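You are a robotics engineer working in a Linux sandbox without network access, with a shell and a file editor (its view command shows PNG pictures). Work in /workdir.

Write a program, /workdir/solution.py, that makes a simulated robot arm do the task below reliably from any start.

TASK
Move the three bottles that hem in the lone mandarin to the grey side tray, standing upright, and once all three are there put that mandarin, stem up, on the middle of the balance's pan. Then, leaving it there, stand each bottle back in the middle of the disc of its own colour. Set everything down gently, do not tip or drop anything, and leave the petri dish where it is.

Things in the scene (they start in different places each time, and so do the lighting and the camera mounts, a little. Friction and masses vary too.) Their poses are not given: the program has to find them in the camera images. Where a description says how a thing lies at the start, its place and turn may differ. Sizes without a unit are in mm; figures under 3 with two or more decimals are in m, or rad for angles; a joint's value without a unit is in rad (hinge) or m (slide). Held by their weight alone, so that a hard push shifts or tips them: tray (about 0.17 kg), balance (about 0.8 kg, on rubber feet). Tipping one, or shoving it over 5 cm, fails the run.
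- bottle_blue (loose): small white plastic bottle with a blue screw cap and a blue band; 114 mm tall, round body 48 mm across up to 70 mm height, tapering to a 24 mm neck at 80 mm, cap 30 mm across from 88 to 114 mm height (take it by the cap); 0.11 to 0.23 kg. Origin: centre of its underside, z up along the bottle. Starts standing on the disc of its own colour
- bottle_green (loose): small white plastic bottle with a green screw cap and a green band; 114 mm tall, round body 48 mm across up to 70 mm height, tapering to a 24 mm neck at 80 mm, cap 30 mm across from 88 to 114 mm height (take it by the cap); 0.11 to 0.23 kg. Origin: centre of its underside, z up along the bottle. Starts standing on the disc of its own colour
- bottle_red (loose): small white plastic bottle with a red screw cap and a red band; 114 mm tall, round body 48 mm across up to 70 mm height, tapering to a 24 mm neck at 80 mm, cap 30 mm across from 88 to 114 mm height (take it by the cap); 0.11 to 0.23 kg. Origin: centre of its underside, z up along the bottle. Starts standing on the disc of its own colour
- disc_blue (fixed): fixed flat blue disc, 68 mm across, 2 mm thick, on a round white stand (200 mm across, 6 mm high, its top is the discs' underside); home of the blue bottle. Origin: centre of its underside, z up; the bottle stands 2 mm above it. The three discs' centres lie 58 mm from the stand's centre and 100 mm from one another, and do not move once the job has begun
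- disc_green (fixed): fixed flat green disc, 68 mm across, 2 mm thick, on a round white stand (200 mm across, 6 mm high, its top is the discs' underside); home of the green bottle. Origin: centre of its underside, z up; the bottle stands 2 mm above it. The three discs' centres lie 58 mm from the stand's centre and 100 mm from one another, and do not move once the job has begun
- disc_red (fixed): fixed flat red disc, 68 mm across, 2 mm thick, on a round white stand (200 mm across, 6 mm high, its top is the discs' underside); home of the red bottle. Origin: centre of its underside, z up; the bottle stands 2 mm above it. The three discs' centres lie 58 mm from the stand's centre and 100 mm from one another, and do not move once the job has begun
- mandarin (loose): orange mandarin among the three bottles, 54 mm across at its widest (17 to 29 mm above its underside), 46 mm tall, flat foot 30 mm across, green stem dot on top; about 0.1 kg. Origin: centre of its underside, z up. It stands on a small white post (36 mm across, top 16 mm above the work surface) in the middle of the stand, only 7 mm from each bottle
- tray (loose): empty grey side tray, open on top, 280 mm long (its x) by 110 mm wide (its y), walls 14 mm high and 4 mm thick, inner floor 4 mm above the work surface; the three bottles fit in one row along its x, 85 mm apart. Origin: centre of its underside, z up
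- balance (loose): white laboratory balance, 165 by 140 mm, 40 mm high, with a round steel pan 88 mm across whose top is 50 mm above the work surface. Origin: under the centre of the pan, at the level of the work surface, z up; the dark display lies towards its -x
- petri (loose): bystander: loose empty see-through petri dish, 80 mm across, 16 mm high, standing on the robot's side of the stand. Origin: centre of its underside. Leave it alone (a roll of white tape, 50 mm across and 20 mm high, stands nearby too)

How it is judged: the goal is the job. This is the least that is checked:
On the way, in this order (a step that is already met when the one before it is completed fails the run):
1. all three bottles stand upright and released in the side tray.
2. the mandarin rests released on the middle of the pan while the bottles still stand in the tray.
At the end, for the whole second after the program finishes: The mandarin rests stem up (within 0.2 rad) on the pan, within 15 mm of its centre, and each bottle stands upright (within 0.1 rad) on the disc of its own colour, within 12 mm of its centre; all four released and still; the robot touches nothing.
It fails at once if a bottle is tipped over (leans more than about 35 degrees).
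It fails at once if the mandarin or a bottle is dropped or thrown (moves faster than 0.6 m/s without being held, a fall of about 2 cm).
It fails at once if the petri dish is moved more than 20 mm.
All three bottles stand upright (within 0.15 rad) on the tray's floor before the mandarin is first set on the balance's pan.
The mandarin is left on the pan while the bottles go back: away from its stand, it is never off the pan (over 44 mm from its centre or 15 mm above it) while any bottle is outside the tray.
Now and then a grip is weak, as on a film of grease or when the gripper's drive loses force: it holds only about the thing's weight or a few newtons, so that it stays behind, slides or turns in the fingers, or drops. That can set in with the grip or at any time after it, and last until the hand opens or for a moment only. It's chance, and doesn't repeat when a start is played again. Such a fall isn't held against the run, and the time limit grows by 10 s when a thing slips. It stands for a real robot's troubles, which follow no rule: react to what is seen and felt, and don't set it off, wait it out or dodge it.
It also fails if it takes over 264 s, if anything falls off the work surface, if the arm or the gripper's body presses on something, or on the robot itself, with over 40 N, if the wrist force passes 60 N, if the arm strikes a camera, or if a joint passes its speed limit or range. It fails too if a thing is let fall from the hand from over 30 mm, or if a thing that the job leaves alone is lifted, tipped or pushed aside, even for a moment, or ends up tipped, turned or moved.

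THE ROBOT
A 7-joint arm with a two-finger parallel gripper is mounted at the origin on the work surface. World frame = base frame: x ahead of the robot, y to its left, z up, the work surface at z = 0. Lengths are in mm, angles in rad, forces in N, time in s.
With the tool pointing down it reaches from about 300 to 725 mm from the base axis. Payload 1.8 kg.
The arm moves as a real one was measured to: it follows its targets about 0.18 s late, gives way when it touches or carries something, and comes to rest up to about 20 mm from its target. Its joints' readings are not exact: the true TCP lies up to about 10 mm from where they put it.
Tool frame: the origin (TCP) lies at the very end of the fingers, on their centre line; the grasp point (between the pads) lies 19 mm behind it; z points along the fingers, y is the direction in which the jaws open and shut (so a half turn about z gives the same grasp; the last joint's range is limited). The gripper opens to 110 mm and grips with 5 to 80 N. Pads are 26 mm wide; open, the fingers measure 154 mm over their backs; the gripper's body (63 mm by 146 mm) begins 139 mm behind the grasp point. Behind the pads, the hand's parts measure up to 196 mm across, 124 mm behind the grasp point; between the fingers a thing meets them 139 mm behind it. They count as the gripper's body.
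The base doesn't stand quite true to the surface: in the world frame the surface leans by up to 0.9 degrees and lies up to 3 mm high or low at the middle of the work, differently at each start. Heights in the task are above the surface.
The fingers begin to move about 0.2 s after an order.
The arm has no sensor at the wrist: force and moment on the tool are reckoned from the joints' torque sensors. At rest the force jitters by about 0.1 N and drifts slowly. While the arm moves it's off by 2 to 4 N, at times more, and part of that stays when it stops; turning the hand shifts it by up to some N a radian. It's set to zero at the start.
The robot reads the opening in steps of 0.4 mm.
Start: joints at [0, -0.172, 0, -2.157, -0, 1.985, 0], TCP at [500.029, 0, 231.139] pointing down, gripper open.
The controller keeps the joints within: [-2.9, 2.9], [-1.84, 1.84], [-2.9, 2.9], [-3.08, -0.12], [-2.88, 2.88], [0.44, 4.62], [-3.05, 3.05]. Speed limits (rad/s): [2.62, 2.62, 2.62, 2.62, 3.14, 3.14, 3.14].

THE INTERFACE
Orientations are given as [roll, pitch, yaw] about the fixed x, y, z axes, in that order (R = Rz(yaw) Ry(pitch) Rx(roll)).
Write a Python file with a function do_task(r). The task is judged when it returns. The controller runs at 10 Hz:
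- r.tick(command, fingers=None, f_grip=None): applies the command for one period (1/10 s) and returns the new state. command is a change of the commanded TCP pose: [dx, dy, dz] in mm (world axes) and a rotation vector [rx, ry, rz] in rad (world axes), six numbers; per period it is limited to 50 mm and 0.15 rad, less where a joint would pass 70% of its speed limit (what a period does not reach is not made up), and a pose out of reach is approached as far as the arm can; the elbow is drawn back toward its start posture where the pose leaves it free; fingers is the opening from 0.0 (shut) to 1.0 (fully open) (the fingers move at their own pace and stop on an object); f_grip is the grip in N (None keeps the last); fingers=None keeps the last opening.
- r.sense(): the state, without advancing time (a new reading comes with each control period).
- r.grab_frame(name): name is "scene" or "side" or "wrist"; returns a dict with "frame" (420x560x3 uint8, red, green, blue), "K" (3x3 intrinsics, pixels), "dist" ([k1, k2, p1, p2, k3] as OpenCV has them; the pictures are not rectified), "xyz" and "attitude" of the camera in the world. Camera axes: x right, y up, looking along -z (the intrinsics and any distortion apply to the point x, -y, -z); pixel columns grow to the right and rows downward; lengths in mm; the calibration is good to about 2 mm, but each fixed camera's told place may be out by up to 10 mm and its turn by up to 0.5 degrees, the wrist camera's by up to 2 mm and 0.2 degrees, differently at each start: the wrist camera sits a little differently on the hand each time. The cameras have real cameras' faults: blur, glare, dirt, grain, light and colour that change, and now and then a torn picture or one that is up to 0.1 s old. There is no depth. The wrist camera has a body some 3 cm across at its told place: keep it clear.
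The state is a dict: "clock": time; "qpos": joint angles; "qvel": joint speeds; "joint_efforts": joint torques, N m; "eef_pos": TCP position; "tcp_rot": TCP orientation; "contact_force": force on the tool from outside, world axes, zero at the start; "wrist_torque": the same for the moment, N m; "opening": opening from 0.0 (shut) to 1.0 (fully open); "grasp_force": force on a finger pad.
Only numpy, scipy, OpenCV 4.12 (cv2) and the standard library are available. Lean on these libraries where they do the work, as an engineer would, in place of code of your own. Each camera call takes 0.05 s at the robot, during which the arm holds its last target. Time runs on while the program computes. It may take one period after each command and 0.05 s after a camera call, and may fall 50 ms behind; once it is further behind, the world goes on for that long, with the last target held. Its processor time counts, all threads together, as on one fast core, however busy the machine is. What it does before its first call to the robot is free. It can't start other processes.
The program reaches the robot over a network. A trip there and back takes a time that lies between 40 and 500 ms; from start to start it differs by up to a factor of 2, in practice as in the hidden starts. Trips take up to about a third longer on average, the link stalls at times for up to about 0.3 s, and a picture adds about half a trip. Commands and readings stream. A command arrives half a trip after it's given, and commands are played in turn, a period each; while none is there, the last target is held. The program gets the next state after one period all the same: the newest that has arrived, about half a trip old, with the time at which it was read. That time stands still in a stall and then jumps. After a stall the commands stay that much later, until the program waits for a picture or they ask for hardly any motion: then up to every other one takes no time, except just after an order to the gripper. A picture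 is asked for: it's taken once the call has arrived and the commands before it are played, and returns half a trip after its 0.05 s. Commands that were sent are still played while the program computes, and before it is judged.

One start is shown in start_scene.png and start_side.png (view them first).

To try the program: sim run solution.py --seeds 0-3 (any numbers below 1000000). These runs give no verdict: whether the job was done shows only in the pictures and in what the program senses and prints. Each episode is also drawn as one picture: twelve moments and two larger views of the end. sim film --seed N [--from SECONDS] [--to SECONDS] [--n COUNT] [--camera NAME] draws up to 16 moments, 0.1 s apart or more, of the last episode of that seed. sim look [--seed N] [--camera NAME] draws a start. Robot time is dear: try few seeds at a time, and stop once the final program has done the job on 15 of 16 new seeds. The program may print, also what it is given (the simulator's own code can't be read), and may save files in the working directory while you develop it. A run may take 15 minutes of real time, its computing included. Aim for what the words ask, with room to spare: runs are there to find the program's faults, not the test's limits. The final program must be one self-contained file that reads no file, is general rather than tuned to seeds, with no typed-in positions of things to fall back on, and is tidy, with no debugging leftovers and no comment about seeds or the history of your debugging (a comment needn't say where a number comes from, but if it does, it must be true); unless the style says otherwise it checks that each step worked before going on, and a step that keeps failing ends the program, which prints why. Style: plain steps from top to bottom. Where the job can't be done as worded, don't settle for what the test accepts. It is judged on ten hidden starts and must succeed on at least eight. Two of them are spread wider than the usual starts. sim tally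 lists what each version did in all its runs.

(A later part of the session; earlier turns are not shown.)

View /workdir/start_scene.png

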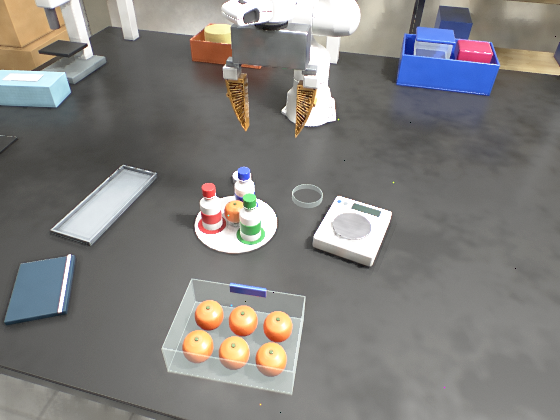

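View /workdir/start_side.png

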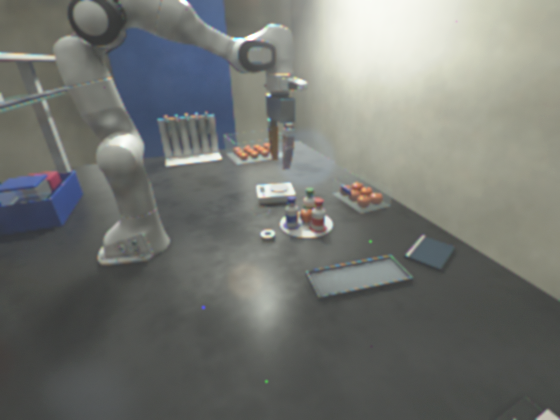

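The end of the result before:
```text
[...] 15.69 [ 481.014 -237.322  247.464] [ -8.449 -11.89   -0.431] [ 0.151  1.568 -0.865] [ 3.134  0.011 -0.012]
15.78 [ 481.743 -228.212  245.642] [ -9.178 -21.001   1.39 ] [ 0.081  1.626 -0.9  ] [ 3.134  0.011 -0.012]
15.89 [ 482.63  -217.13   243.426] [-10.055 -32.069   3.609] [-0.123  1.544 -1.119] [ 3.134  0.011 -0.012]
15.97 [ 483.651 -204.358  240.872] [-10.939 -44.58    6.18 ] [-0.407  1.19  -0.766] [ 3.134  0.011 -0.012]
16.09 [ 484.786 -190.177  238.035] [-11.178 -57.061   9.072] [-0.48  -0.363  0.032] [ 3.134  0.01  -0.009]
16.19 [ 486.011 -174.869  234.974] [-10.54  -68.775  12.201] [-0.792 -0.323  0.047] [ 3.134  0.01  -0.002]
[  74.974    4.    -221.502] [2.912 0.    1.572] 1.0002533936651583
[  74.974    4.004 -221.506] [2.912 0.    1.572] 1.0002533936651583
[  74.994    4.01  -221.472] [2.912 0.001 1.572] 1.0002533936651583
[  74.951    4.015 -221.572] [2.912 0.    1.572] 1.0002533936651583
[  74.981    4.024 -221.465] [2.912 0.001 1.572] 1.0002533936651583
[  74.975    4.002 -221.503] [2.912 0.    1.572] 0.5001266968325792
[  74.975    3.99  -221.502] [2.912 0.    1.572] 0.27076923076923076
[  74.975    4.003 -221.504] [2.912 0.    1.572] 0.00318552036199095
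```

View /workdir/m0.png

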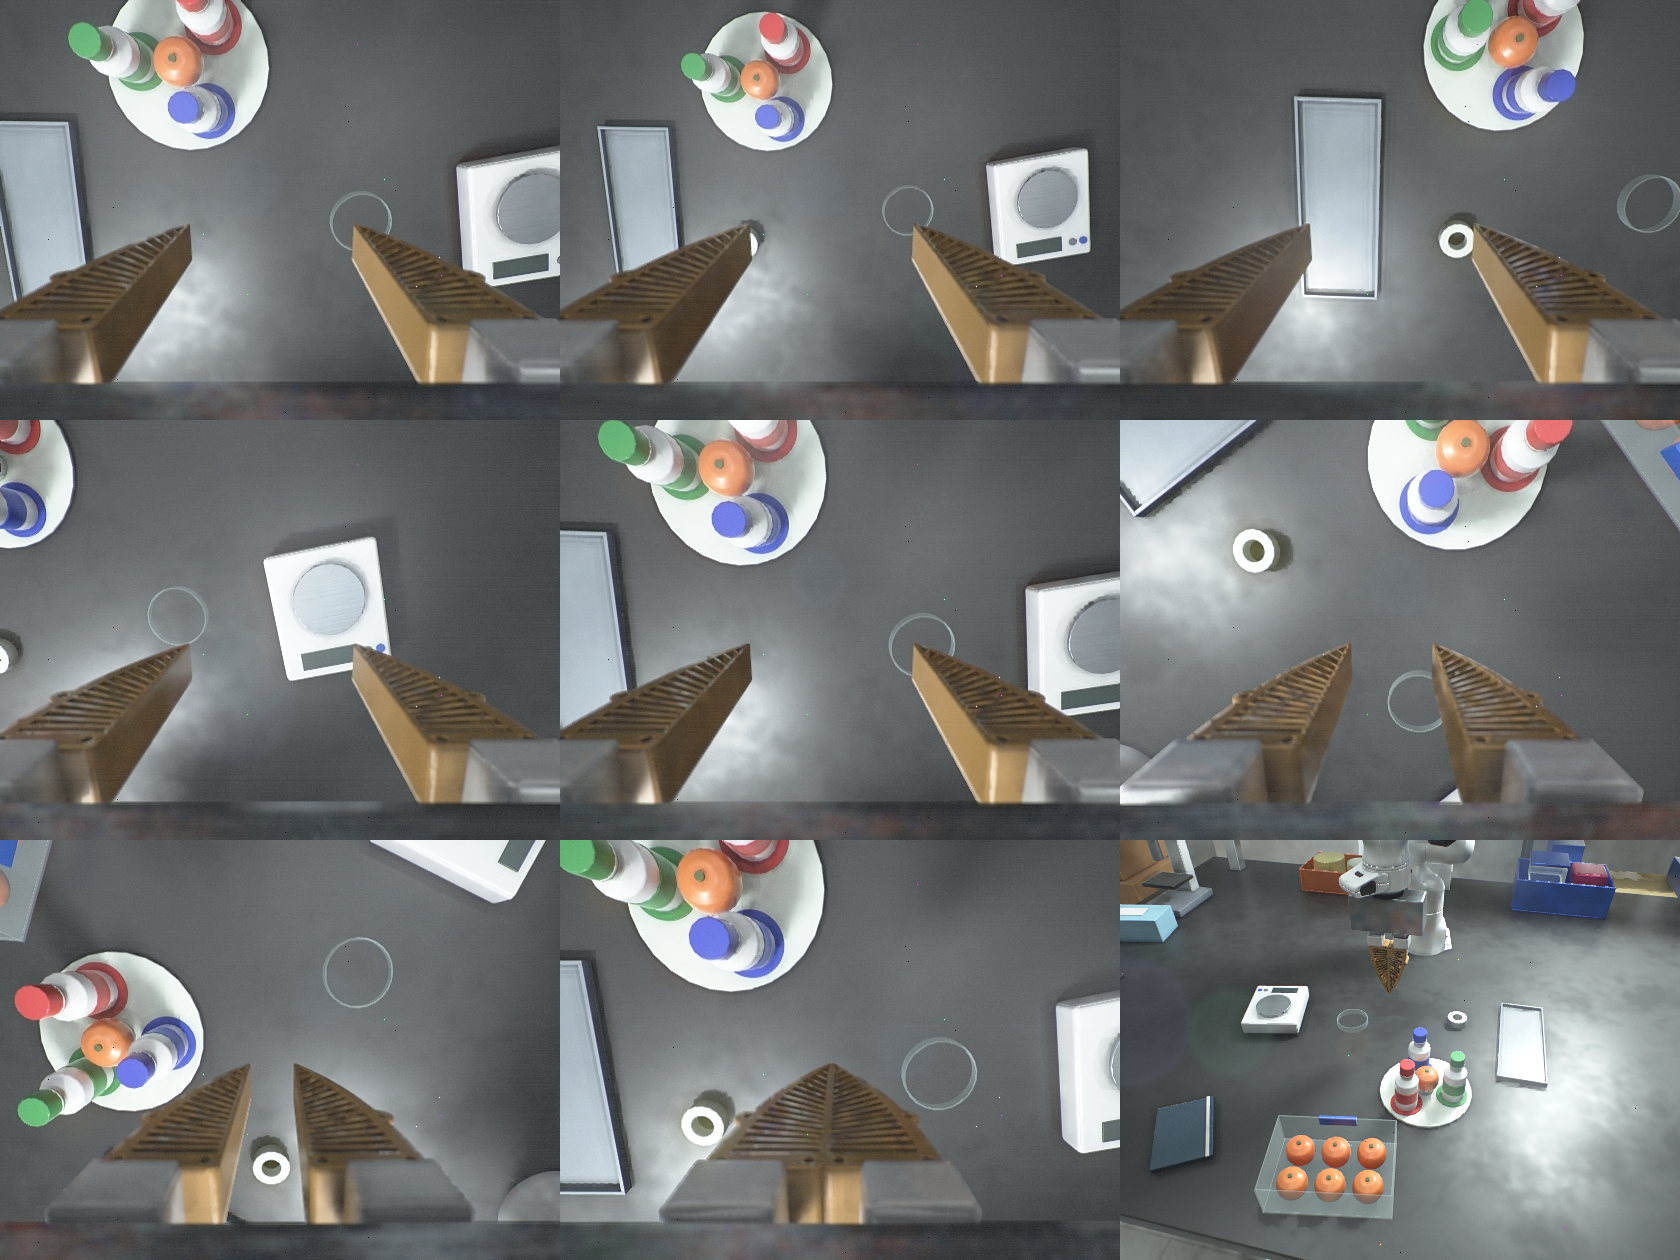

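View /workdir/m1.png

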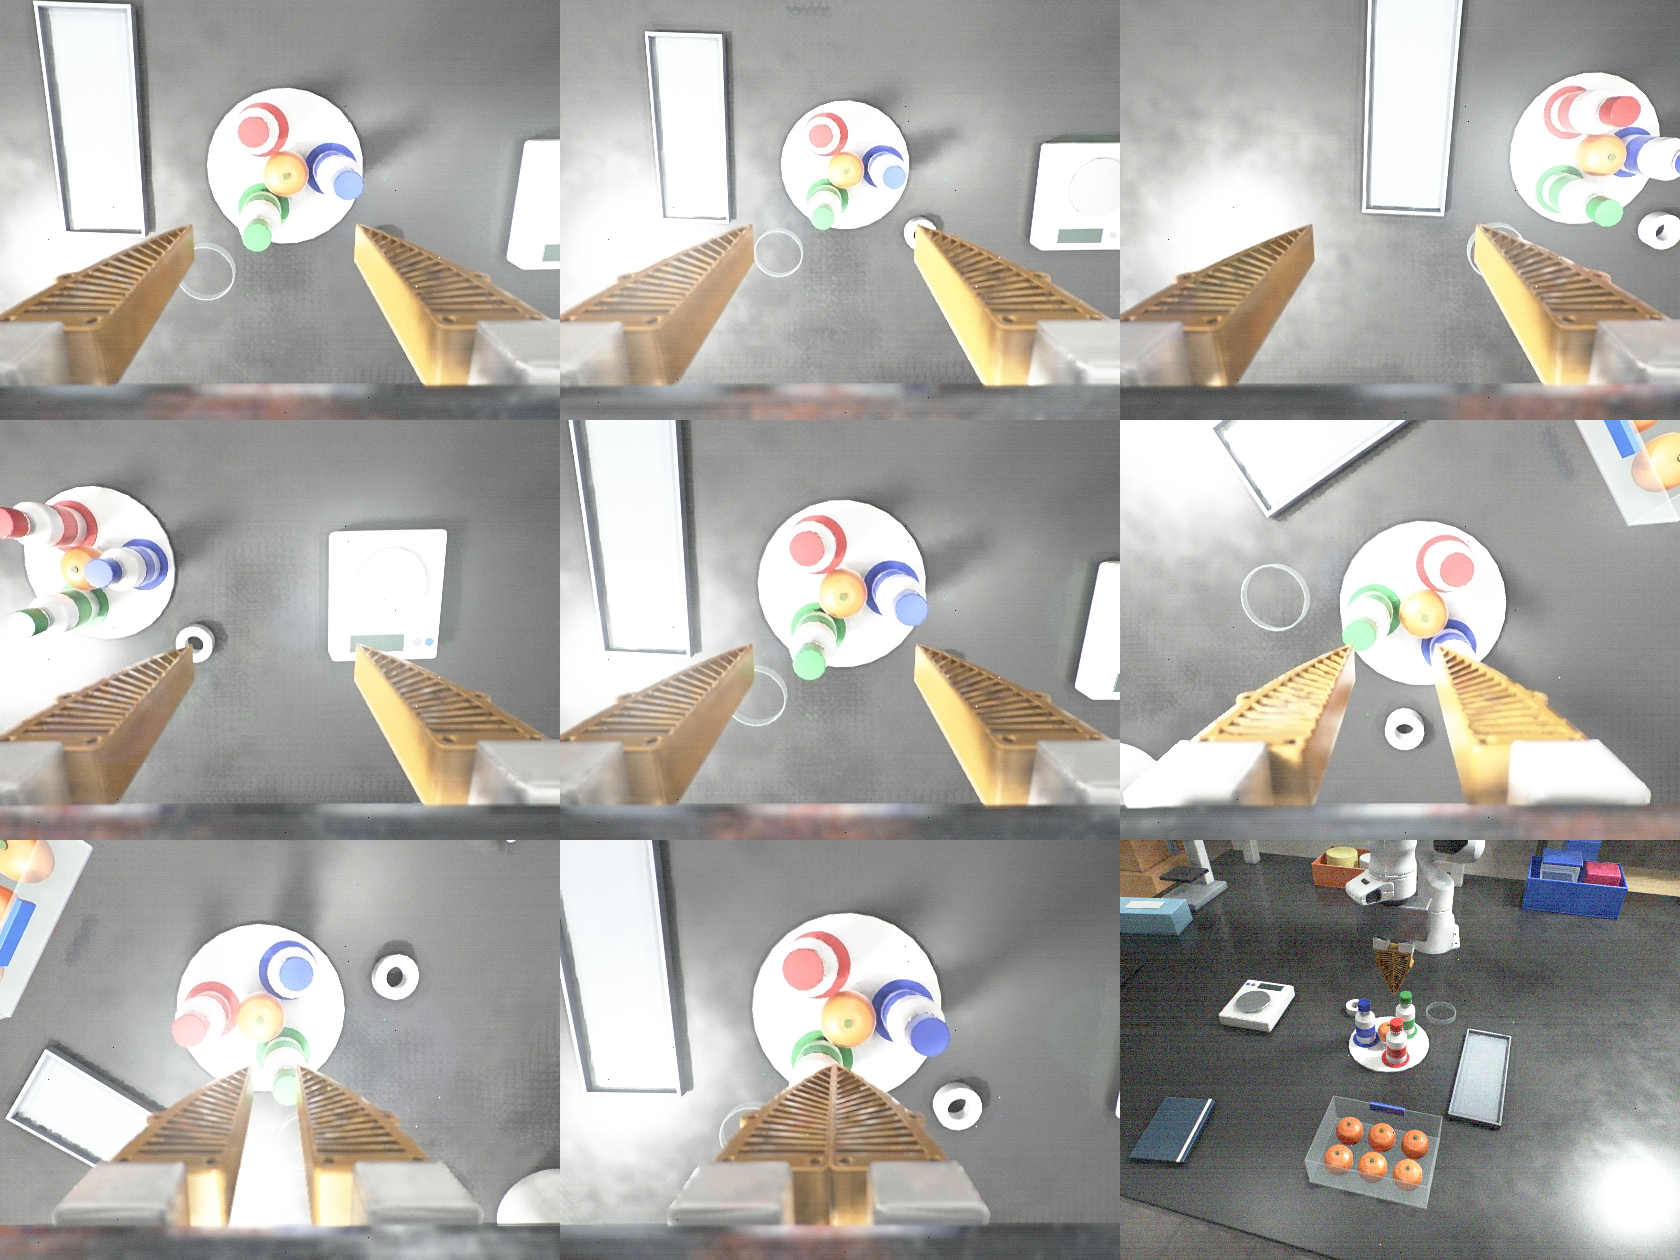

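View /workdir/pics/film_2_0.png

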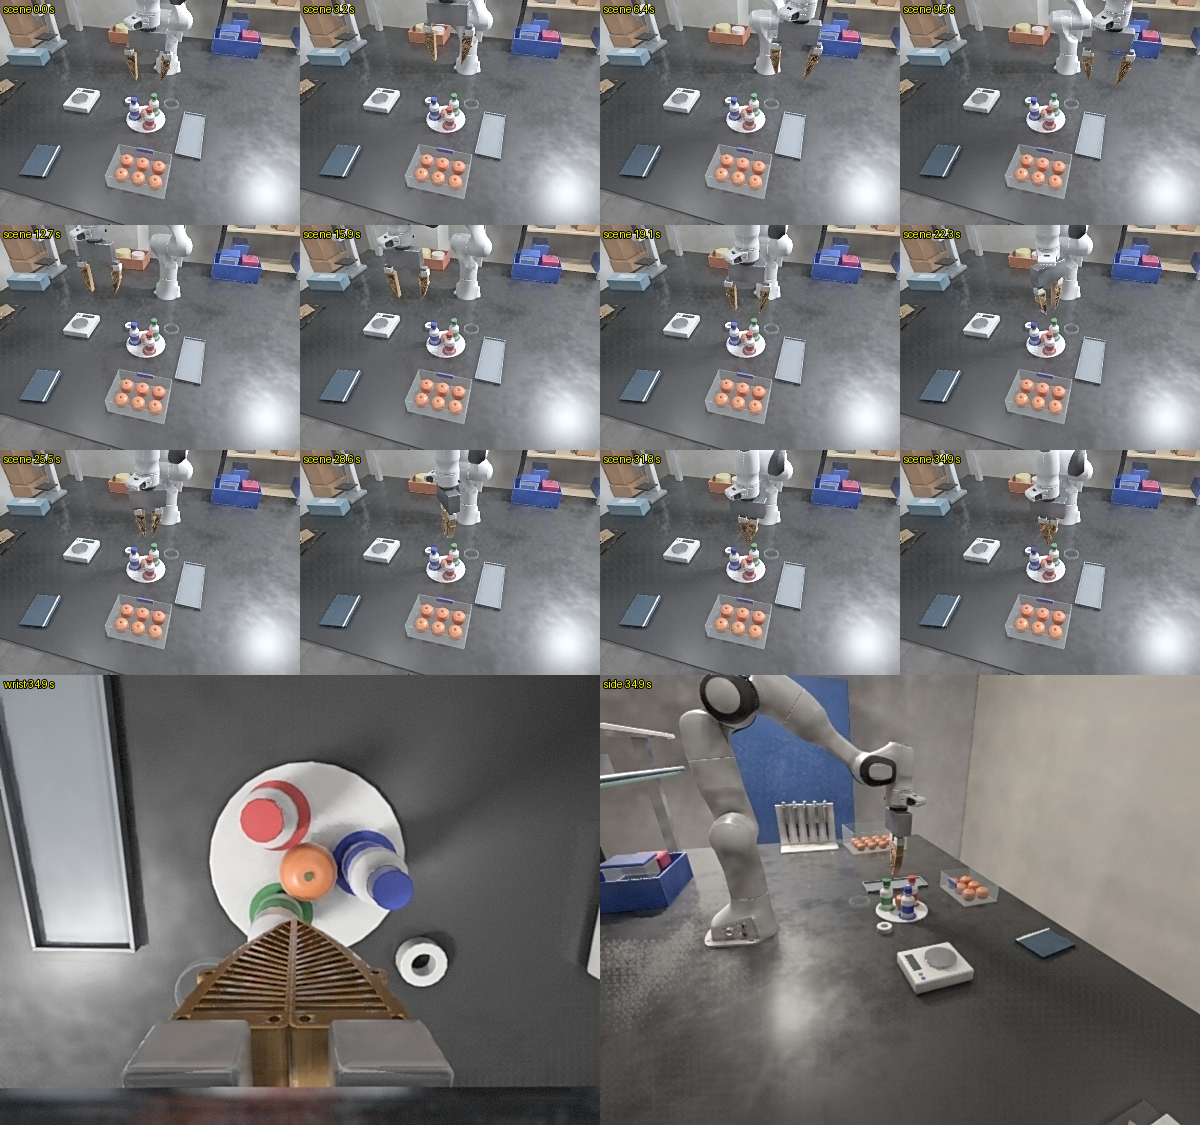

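```bash
cd /workdir; mkdir -p looks; time (for s in $(seq 4 27); do for c in scene wrist; do p=$(sim look --seed $s --camera $c | awk '{print $2}'); cp $p looks/${c}_$s.png; done; done); python3 -c "
import cv2,numpy as np
for c in ('scene','wrist'):
  ims=[cv2.resize(cv2.imread(f'looks/{c}_{i}.png'),(392,294),interpolation=cv2.INTER_AREA) for i in range(4,28)]
  cv2.imwrite(f'm_{c}.png',np.vstack([np.hstack(ims[i:i+5]+[ims[0]*0]*(5-len(ims[i:i+5]))) for i in range(0,24,5)]))
"
```

View /workdir/m_scene.png

View /workdir/m_wrist.png

```text

real	2m19.781s
user	0m2.550s
sys	0m0.906s
```

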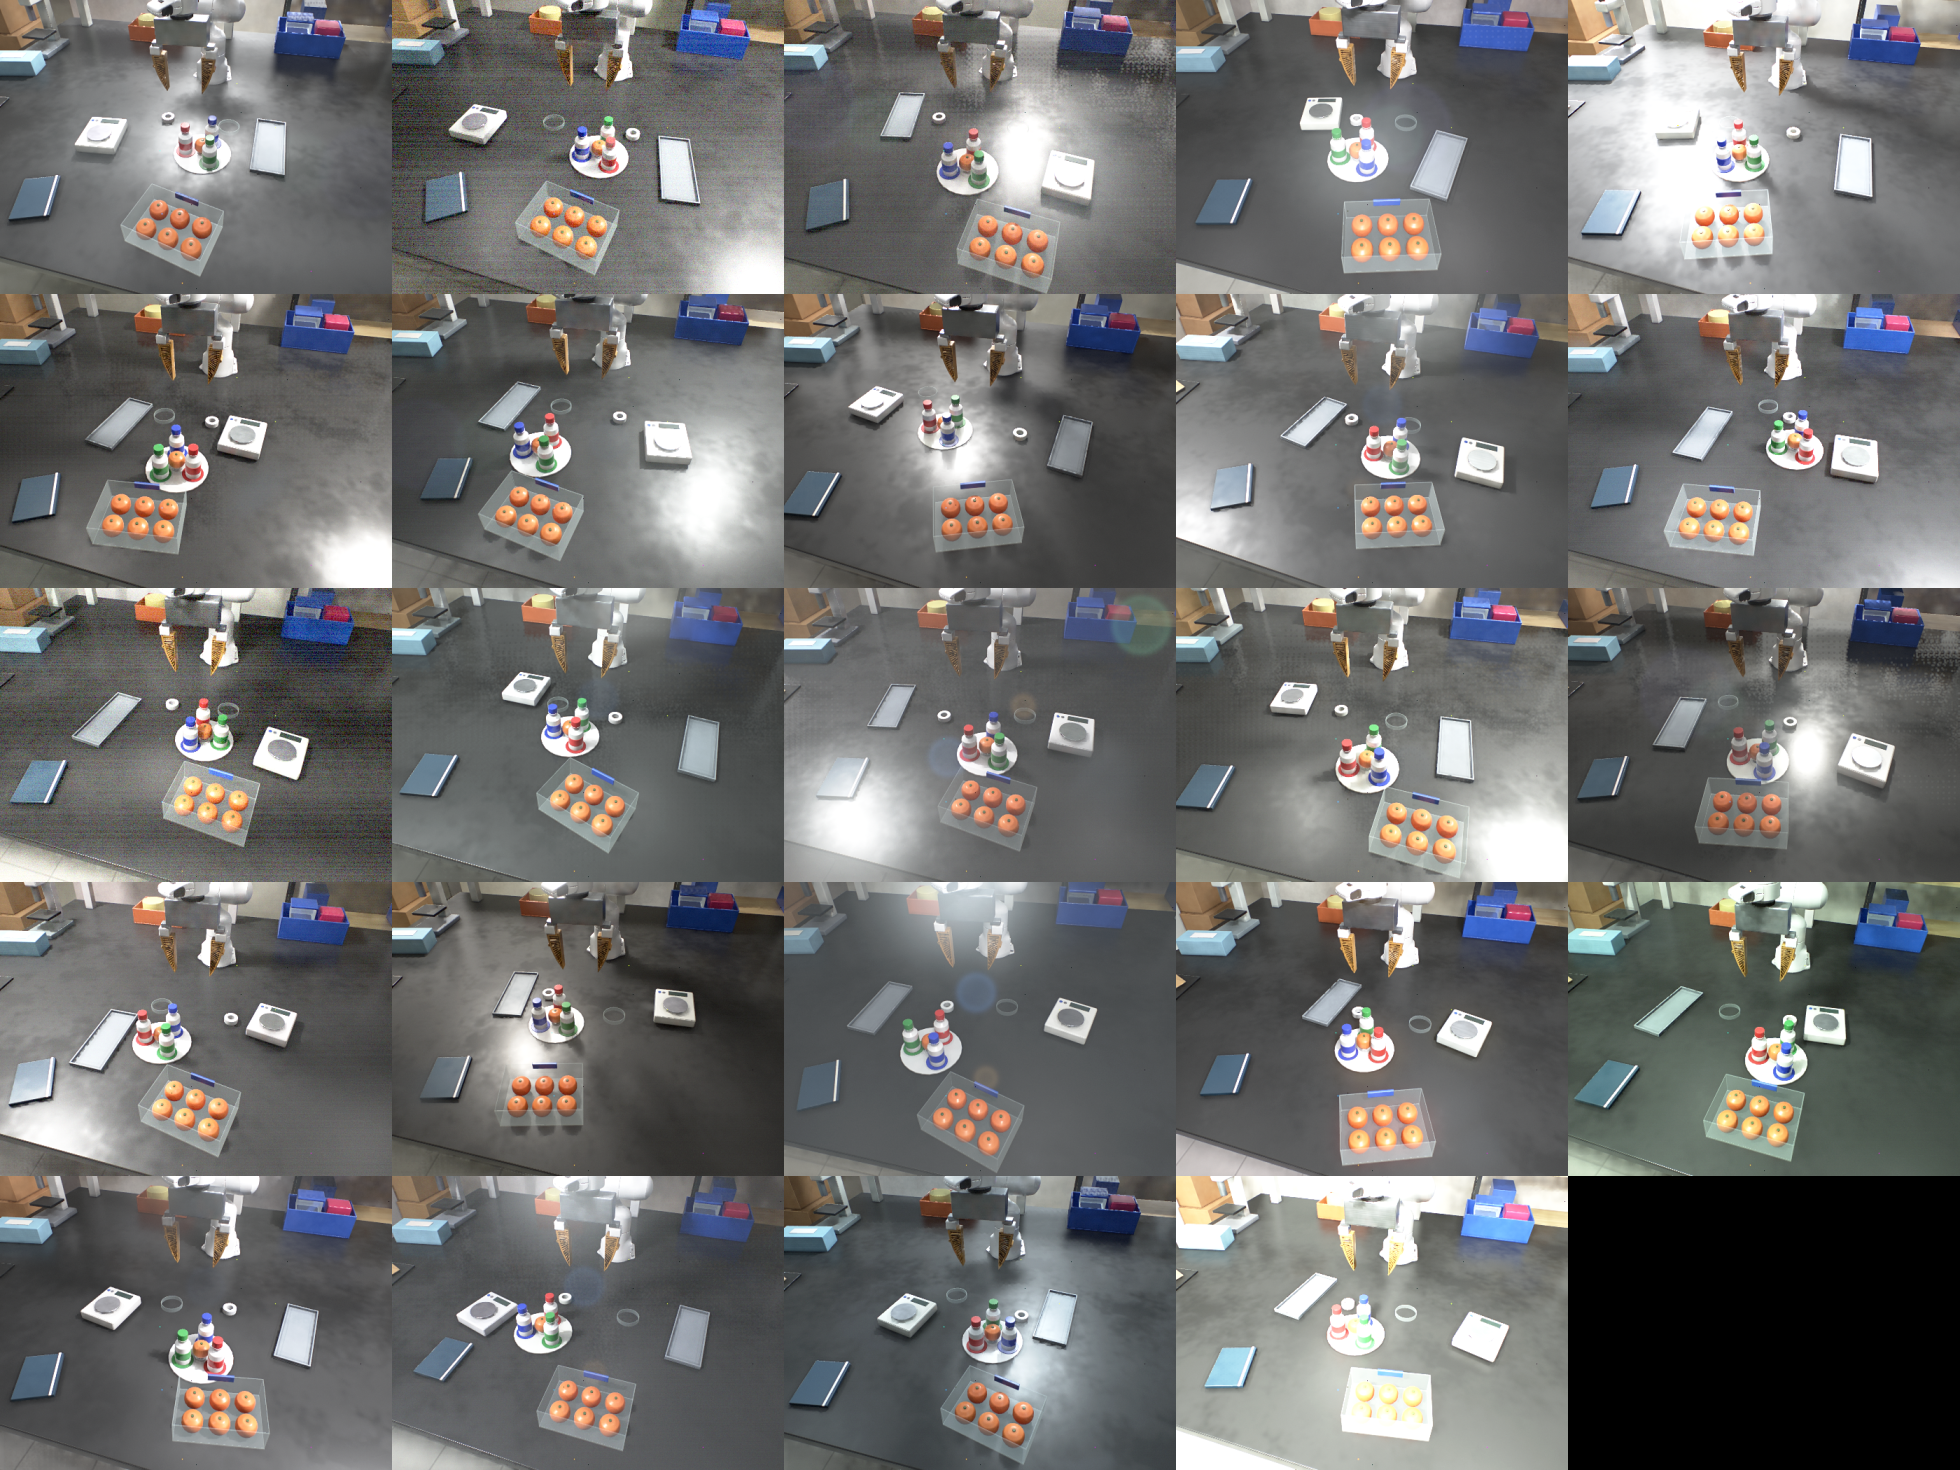

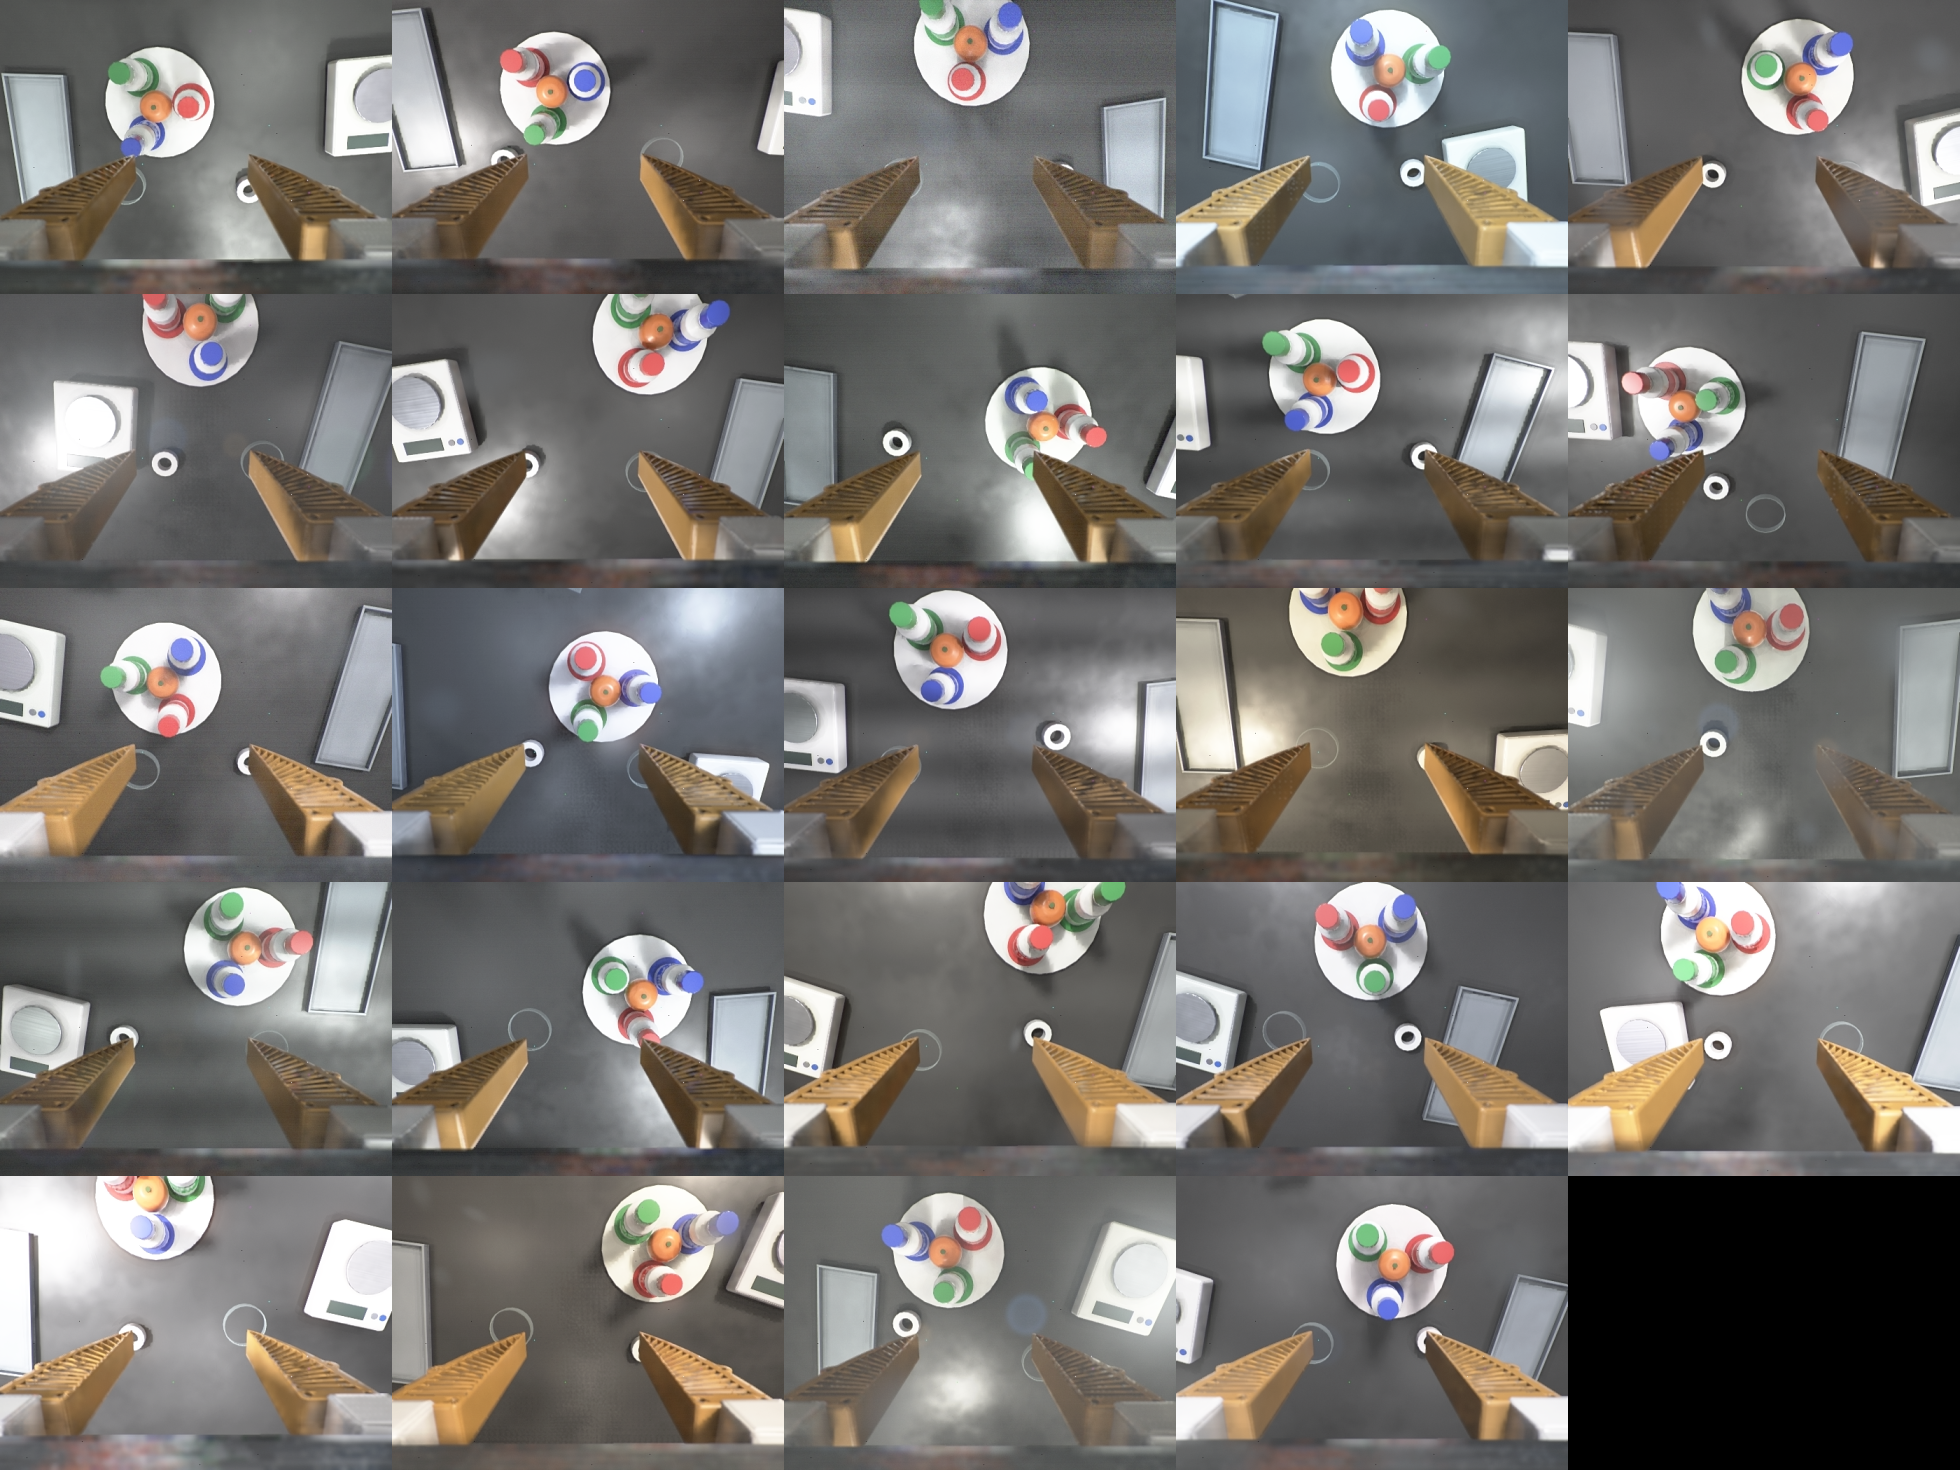

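```bash
cd /workdir; cat > kin.py <<'E'
import numpy as np
from scipy.spatial.transform import Rotation as Rot
A=[0,0,0,82.5,-82.5,0,88];D=[333,0,316,0,384,0,0];AL=np.array([0,-1,1,1,-1,1,1])*np.pi/2
def fk(q,L=0,yo=0):
    T=np.eye(4);o=[];z=[]
    for a,d,al,t in zip(A,D,AL,q):
        ca,sa,c,s=np.cos(al),np.sin(al),np.cos(t),np.sin(t)
        T=T@np.array([[c,-s,0,a],[s*ca,c*ca,-sa,-d*sa],[s*sa,c*sa,ca,d*ca],[0,0,0,1]])
        o.append(T[:3,3]);z.append(T[:3,2])
    p=T[:3,3]+T[:3,2]*L
    J=np.vstack([np.cross(z,p-np.array(o)).T,np.array(z).T])
    return p,T[:3,:3],J
E
cat > id.py <<'E'
from kin import *
import pickle,glob,cv2
np.set_printoptions(precision=3,suppress=True,linewidth=200)
log,fr=pickle.load(open(sorted(glob.glob('data/probe*'))[1],'rb'))
for i in (0,60,200):
    s=log[i][2];p,R,J=fk(s['qpos']);print(R.T@(s['eef_pos']-p),Rot.from_matrix(R.T@Rot.from_euler('xyz',s['tcp_rot']).as_matrix()).as_rotvec())
L=(R.T@(s['eef_pos']-p))[2]
q0=np.array([0,-0.172,0,-2.157,0,1.985,0]);q=q0.copy()
for i,(c,y,s) in enumerate(log):
    Rd=Rot.from_euler('xyz',[np.pi,0,y]).as_matrix()
    for k in range(30):
        p,R,J=fk(q,L);e=np.r_[c-p,Rot.from_matrix(Rd@R.T).as_rotvec()];Jp=np.linalg.pinv(J)
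        q=q+Jp@e+0.3*(np.eye(7)-Jp@J)@(q0-q)
    if i%3==0 or i==len(log)-1 or log[i+1][2]['clock']-s['clock']>.5: print(round(s['clock'],1),q,(s['qpos']-q)*1000, '*' if i<len(log)-1 and log[i+1][2]['clock']-s['clock']>.5 else '')
E
python3 id.py
```

```text
[ -0.   -0.  348.3] [ 0. -0. -0.]
[ -0.   -0.  348.3] [ 0. -0. -0.]
[ -0.   -0.  348.3] [ 0. -0. -0.]
1.5 [ 0.    -0.173  0.    -2.153  0.     1.98   0.   ] [-0.002  3.22   0.    -3.475  0.001  5.207 -0.003] 
1.8 [ 0.    -0.188  0.    -2.086  0.     1.898  0.   ] [ -0.001  18.834   0.    -70.249  -0.001  87.594   0.   ] 
2.0 [ 0.    -0.196  0.    -1.985  0.     1.788  0.   ] [  -0.002   26.989   -0.001 -167.966   -0.     196.747   -0.002] 
2.4 [ 0.    -0.195 -0.    -1.928 -0.     1.733  0.   ] [  -0.002   13.015   -0.002 -142.435   -0.001  159.636   -0.   ] 
2.7 [ 0.    -0.195 -0.    -1.928 -0.     1.733  0.   ] [ -0.     -2.729  -0.002 -51.137  -0.001  59.867   0.001] 
3.0 [-0.    -0.195  0.    -1.928  0.     1.733 -0.   ] [  0.     -3.436  -0.001 -18.441   0.001  30.169   0.001] 
3.3 [ 0.    -0.195 -0.    -1.928 -0.     1.733  0.   ] [ -0.001  -3.433  -0.001 -18.441   0.002  29.112   0.   ] 
3.4 [-0.    -0.195  0.    -1.928  0.     1.733 -0.   ] [  0.001  -3.434   0.001 -18.443  -0.001  29.082   0.002] *
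4.6 [ 0.005 -0.197  0.006 -1.935  0.001  1.738  0.011] [ -4.551  -1.835  -6.405 -12.017  -1.271  24.237 -10.621] 
4.9 [ 0.026 -0.201  0.036 -1.961  0.007  1.76   0.06 ] [-25.762   2.61  -36.334  14.53   -7.386   2.012 -59.973] 
5.2 [ 0.059 -0.198  0.083 -1.992  0.017  1.794  0.137] [ -56.633   -0.232  -74.088   45.235  -16.786  -32.148 -135.633] 
5.5 [ 0.101 -0.179  0.138 -2.011  0.025  1.834  0.23 ] [ -69.34   -17.843  -91.907   51.203  -24.622  -71.503 -170.864] 
5.8 [ 0.145 -0.144  0.189 -2.013  0.028  1.872  0.323] [ -69.972  -46.247  -96.864   28.617  -20.369  -91.377 -178.991] 
6.1 [ 0.186 -0.1    0.227 -1.999  0.024  1.901  0.405] [ -58.947  -67.543  -89.045   -2.763  -11.122  -80.207 -164.112] 
6.4 [ 0.216 -0.067  0.248 -1.984  0.017  1.919  0.457] [ -35.836  -67.674  -74.261  -20.602   -4.309  -61.124 -129.09 ] 
6.7 [ 0.223 -0.059  0.252 -1.98   0.016  1.923  0.468] [ 11.738 -38.631 -56.305 -24.664  -2.541 -28.431 -63.426] 
7.0 [ 0.223 -0.059  0.252 -1.98   0.016  1.923  0.468] [ 46.024 -17.885 -54.039 -23.088  -2.541 -10.797 -26.299] 
7.3 [ 0.223 -0.059  0.252 -1.98   0.016  1.923  0.468] [ 58.476 -11.783 -58.523 -18.362  -2.541  -9.358 -18.541] 
7.6 [ 0.223 -0.059  0.252 -1.98   0.016  1.923  0.468] [ 75.022 -11.781 -76.567 -17.713  -2.54   -9.359 -18.541] *
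8.9 [ 0.214 -0.07   0.247 -1.993  0.018  1.924  0.453] [ 113.954   -0.402 -100.285   -4.843   -5.195  -11.1     -2.767] 
9.2 [ 0.19  -0.1    0.231 -2.026  0.024  1.928  0.41 ] [142.441  29.526 -90.643  28.731 -11.333 -15.215  39.929] 
9.5 [ 0.156 -0.141  0.202 -2.071  0.03   1.933  0.345] [180.148  69.981 -85.017  73.549 -16.975 -19.713 105.06 ] 
9.8 [ 0.117 -0.183  0.16  -2.117  0.031  1.936  0.263] [218.993 107.68  -81.831 112.393 -17.816 -23.117 160.562] 
10.1 [ 0.075 -0.218  0.106 -2.155  0.024  1.938  0.169] [251.981 110.973 -74.68  114.635 -12.958 -25.009 198.143] 
10.4 [ 0.03  -0.239  0.044 -2.178  0.011  1.939  0.069] [261.944  87.767 -63.151  91.645  -7.296 -25.743 217.826] 
10.7 [-0.015 -0.242 -0.022 -2.181 -0.006  1.939 -0.034] [261.105  53.108 -52.237  56.189  -3.358 -25.826 226.202] 
11.0 [-0.06  -0.227 -0.086 -2.164 -0.021  1.939 -0.136] [251.214  14.792 -42.325  17.534  -2.596 -25.353 226.322] 
11.3 [-0.104 -0.196 -0.143 -2.131 -0.03   1.937 -0.233] [239.436 -21.754 -30.61  -20.113  -4.431 -23.905 227.866] 
11.6 [-0.144 -0.155 -0.189 -2.087 -0.031  1.934 -0.32 ] [210.809 -62.247 -31.577 -64.274 -10.774 -16.352 201.916] 
11.9 [-0.179 -0.113 -0.222 -2.04  -0.027  1.93  -0.391] [ 179.433  -98.397  -34.032 -103.235  -16.509   -5.068  170.585] 
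12.2 [-0.207 -0.079 -0.242 -2.002 -0.02   1.926 -0.442] [ 144.566  -96.426  -35.774 -103.118  -22.981   -0.436  133.956] 
12.5 [-0.222 -0.06  -0.251 -1.981 -0.016  1.923 -0.467] [101.338 -70.076 -34.683 -79.14  -27.146   2.303  89.931] 
12.8 [-0.223 -0.059 -0.252 -1.98  -0.016  1.923 -0.468] [ 57.53  -36.083 -34.116 -44.378 -23.809   2.512  44.09 ] 
13.1 [-0.223 -0.059 -0.252 -1.98  -0.016  1.923 -0.468] [ 26.756 -16.909 -24.838 -24.993 -17.479   2.512  21.341] 
13.4 [-0.223 -0.059 -0.252 -1.98  -0.016  1.923 -0.468] [  0.745 -14.062   2.486 -22.374 -15.415   2.513  20.411] 
13.6 [-0.223 -0.059 -0.252 -1.98  -0.016  1.923 -0.468] [-15.345 -14.062  18.517 -22.372 -14.467   2.512  20.251] *
14.8 [-0.221 -0.061 -0.251 -1.983 -0.016  1.924 -0.466] [-59.219 -11.6    57.917 -19.681 -11.258   1.471  15.006] 
15.0 [-0.2   -0.082 -0.235 -2.017 -0.021  1.937 -0.427] [-80.549   9.845  42.69   15.078  -6.796 -12.172 -23.683] 
15.3 [-0.163 -0.116 -0.203 -2.075 -0.025  1.961 -0.355] [-126.102   43.26    27.239   72.433   -0.25   -36.165  -95.973] 
15.7 [-0.12  -0.145 -0.155 -2.133 -0.025  1.989 -0.264] [-170.358   72.786   26.417  121.044    4.351  -64.414 -165.584] 
16.0 [-0.077 -0.161 -0.101 -2.178 -0.018  2.018 -0.169] [-204.184   76.056   37.572  123.658    2.098  -76.295 -187.896] 
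16.3 [-0.039 -0.161 -0.051 -2.203 -0.009  2.042 -0.085] [-205.981   47.977   46.194   92.787   -0.05   -72.465 -180.489] 
16.6 [-0.011 -0.153 -0.014 -2.212 -0.002  2.058 -0.024] [-190.231   24.431   62.739   58.921    1.421  -60.603 -149.343] 
16.9 [ 0.    -0.149 -0.    -2.213 -0.     2.065  0.   ] [-165.991   18.115   81.787   39.879    3.635  -47.49  -108.108] 
17.2 [ 0.    -0.149  0.    -2.213  0.     2.065  0.   ] [-131.628   18.114  104.325   27.248    6.944  -32.121  -52.246] 
17.5 [-0.    -0.149  0.    -2.213  0.     2.065  0.   ] [-114.445   18.114  107.353   23.237    6.966  -27.483  -32.8  ] 
17.8 [ 0.    -0.149  0.    -2.213  0.     2.065  0.   ] [-113.987   18.112  107.031   23.225    6.964  -27.282  -32.287] 
17.9 [ 0.    -0.149 -0.    -2.213 -0.     2.065  0.   ] [-111.875   18.114  105.107   23.224    6.964  -27.284  -31.972] *
19.1 [ 0.002 -0.149 -0.002 -2.213 -0.     2.065 -0.025] [-96.517  18.113  90.234  23.223   7.228 -27.281  -5.371] 
19.4 [ 0.009 -0.149 -0.009 -2.213 -0.001  2.065 -0.142] [-102.905   18.121   96.503   23.222    8.435  -27.28   111.286] 
19.7 [ 0.021 -0.149 -0.02  -2.213 -0.003  2.065 -0.322] [-101.73    18.143   99.172   23.221   10.308  -27.279  267.283] 
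20.0 [ 0.034 -0.149 -0.033 -2.213 -0.006  2.065 -0.531] [-100.12    18.197   96.894   23.126   12.48   -27.269  341.68 ] 
20.3 [ 0.047 -0.149 -0.045 -2.213 -0.008  2.065 -0.735] [-97.133  18.27   93.167  22.914  14.601 -27.259 360.036] 
20.6 [ 0.058 -0.149 -0.055 -2.213 -0.009  2.065 -0.898] [-90.912  18.351  86.975  22.635  16.307 -27.247 308.041] 
20.9 [ 0.063 -0.149 -0.061 -2.213 -0.01   2.065 -0.986] [-84.374  18.397  80.543  22.383  17.229 -27.242 222.675] 
21.2 [ 0.064 -0.149 -0.061 -2.213 -0.01   2.065 -0.992] [-74.609  18.401  71.298  22.116  17.298 -27.238  71.614] 
21.5 [ 0.064 -0.149 -0.061 -2.213 -0.01   2.065 -0.992] [-71.422  18.402  68.634  21.977  17.298 -27.238  12.602] 
21.8 [ 0.064 -0.149 -0.061 -2.213 -0.01   2.065 -0.992] [-71.189  18.398  68.634  21.95   17.296 -27.24    6.607] 
22.0 [ 0.064 -0.149 -0.061 -2.213 -0.01   2.065 -0.992] [-71.191  18.401  68.633  21.949  17.295 -27.238   6.19 ] *
23.3 [ 0.063 -0.149 -0.061 -2.213 -0.01   2.065 -0.988] [-70.953  18.4    68.406  21.941  17.259 -27.238   2.413] 
23.5 [ 0.06  -0.149 -0.058 -2.213 -0.01   2.065 -0.936] [-67.598  18.37   65.175  21.943  16.715 -27.242 -49.481] 
23.9 [ 0.053 -0.149 -0.051 -2.213 -0.009  2.065 -0.831] [ -60.788   18.314   58.447   21.926   15.611  -27.251 -154.944] 
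24.1 [ 0.044 -0.149 -0.042 -2.213 -0.007  2.065 -0.682] [ -51.189   18.25    48.209   21.888   14.05   -27.262 -284.065] 
24.5 [ 0.032 -0.149 -0.031 -2.213 -0.005  2.065 -0.5  ] [ -39.465   18.187   36.919   21.89    12.148  -27.271 -336.502] 
24.8 [ 0.019 -0.149 -0.018 -2.213 -0.003  2.065 -0.294] [ -26.263   18.139   24.209   21.894   10.009  -27.28  -451.593] 
25.1 [ 0.005 -0.149 -0.005 -2.213 -0.001  2.065 -0.074] [ -12.406   18.113   10.708   21.894    7.737  -27.283 -504.099] 
25.4 [-0.009 -0.149  0.009 -2.213  0.002  2.065  0.148] [  -5.749   18.12     3.746   21.893    5.429  -27.281 -526.557] 
25.7 [-0.023 -0.149  0.022 -2.213  0.004  2.065  0.364] [  -1.904   18.153    0.503   21.891    3.187  -26.883 -525.256] 
26.0 [-0.036 -0.149  0.035 -2.213  0.006  2.065  0.563] [   1.139   18.207   -2.287   21.89     1.115  -26.398 -495.066] 
26.3 [-0.047 -0.149  0.045 -2.213  0.008  2.065  0.736] [   3.994   18.271   -4.918   21.889   -0.685  -26.152 -448.446] 
26.6 [-0.056 -0.149  0.054 -2.213  0.009  2.065  0.872] [   6.054   18.336   -6.864   21.885   -2.102  -26.11  -373.951] 
26.9 [-0.062 -0.149  0.059 -2.213  0.01   2.065  0.96 ] [   7.476   18.385   -8.271   21.883   -3.034  -26.104 -283.213] 
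27.1 [-0.064 -0.149  0.061 -2.213  0.01   2.065  0.992] [   7.821   18.402   -8.72    21.881   -3.369  -26.102 -180.832] 
27.4 [-0.064 -0.149  0.061 -2.213  0.01   2.065  0.992] [  7.73   18.403  -8.692  21.884  -3.369 -26.101 -76.912] 
27.8 [-0.064 -0.149  0.061 -2.213  0.01   2.065  0.992] [  7.729  18.4    -8.696  21.882  -3.37  -26.101 -26.026] 
28.1 [-0.064 -0.149  0.061 -2.213  0.01   2.065  0.992] [  7.727  18.402  -8.694  21.883  -3.367 -26.102 -19.925] 
28.1 [-0.064 -0.149  0.061 -2.213  0.01   2.065  0.992] [  7.729  18.403  -8.693  21.882  -3.368 -26.1   -19.609] *
29.6 [-0.062 -0.148  0.059 -2.216  0.01   2.068  0.967] [  5.719  17.272  -6.796  24.05   -2.991 -29.381   6.397] 
29.9 [-0.053 -0.142  0.051 -2.225  0.008  2.083  0.851] [ -3.352  11.901   1.788  33.893  -1.317 -44.525 122.676] 
30.1 [-0.039 -0.134  0.038 -2.24   0.006  2.107  0.671] [-14.198   3.093  13.87   44.552   1.046 -63.207 281.758] 
30.5 [-0.025 -0.123  0.025 -2.256  0.004  2.134  0.462] [-16.777  -7.912  16.507  44.515   3.411 -71.61  356.263] 
30.8 [-0.013 -0.111  0.013 -2.271  0.002  2.16   0.258] [-19.829 -19.103  19.17   45.047   5.275 -81.332 430.981] 
31.1 [-0.004 -0.101  0.004 -2.283  0.001  2.182  0.095] [-15.072 -19.666  14.106  37.95    6.435 -73.651 380.869] 
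31.4 [-0.    -0.096  0.    -2.289  0.     2.193  0.007] [ -8.845 -12.821   7.901  29.433   6.932 -58.96  272.36 ] 
31.7 [ 0.    -0.095 -0.    -2.289 -0.     2.194  0.   ] [ -2.234  -3.662   1.644  18.797   6.963 -39.58  120.046] 
31.8 [ 0.    -0.095  0.    -2.289  0.     2.194  0.   ] [ -0.238   0.046  -0.153  14.794   6.964 -32.208  61.002] 
32.2 [-0.    -0.095  0.    -2.289  0.     2.194  0.   ] [  0.613   2.848  -0.61   12.24    6.963 -27.327  15.163] 
32.5 [-0.    -0.095  0.    -2.289  0.     2.194 -0.   ] [  0.617   2.847  -0.608  12.238   6.966 -27.296  14.262]
```

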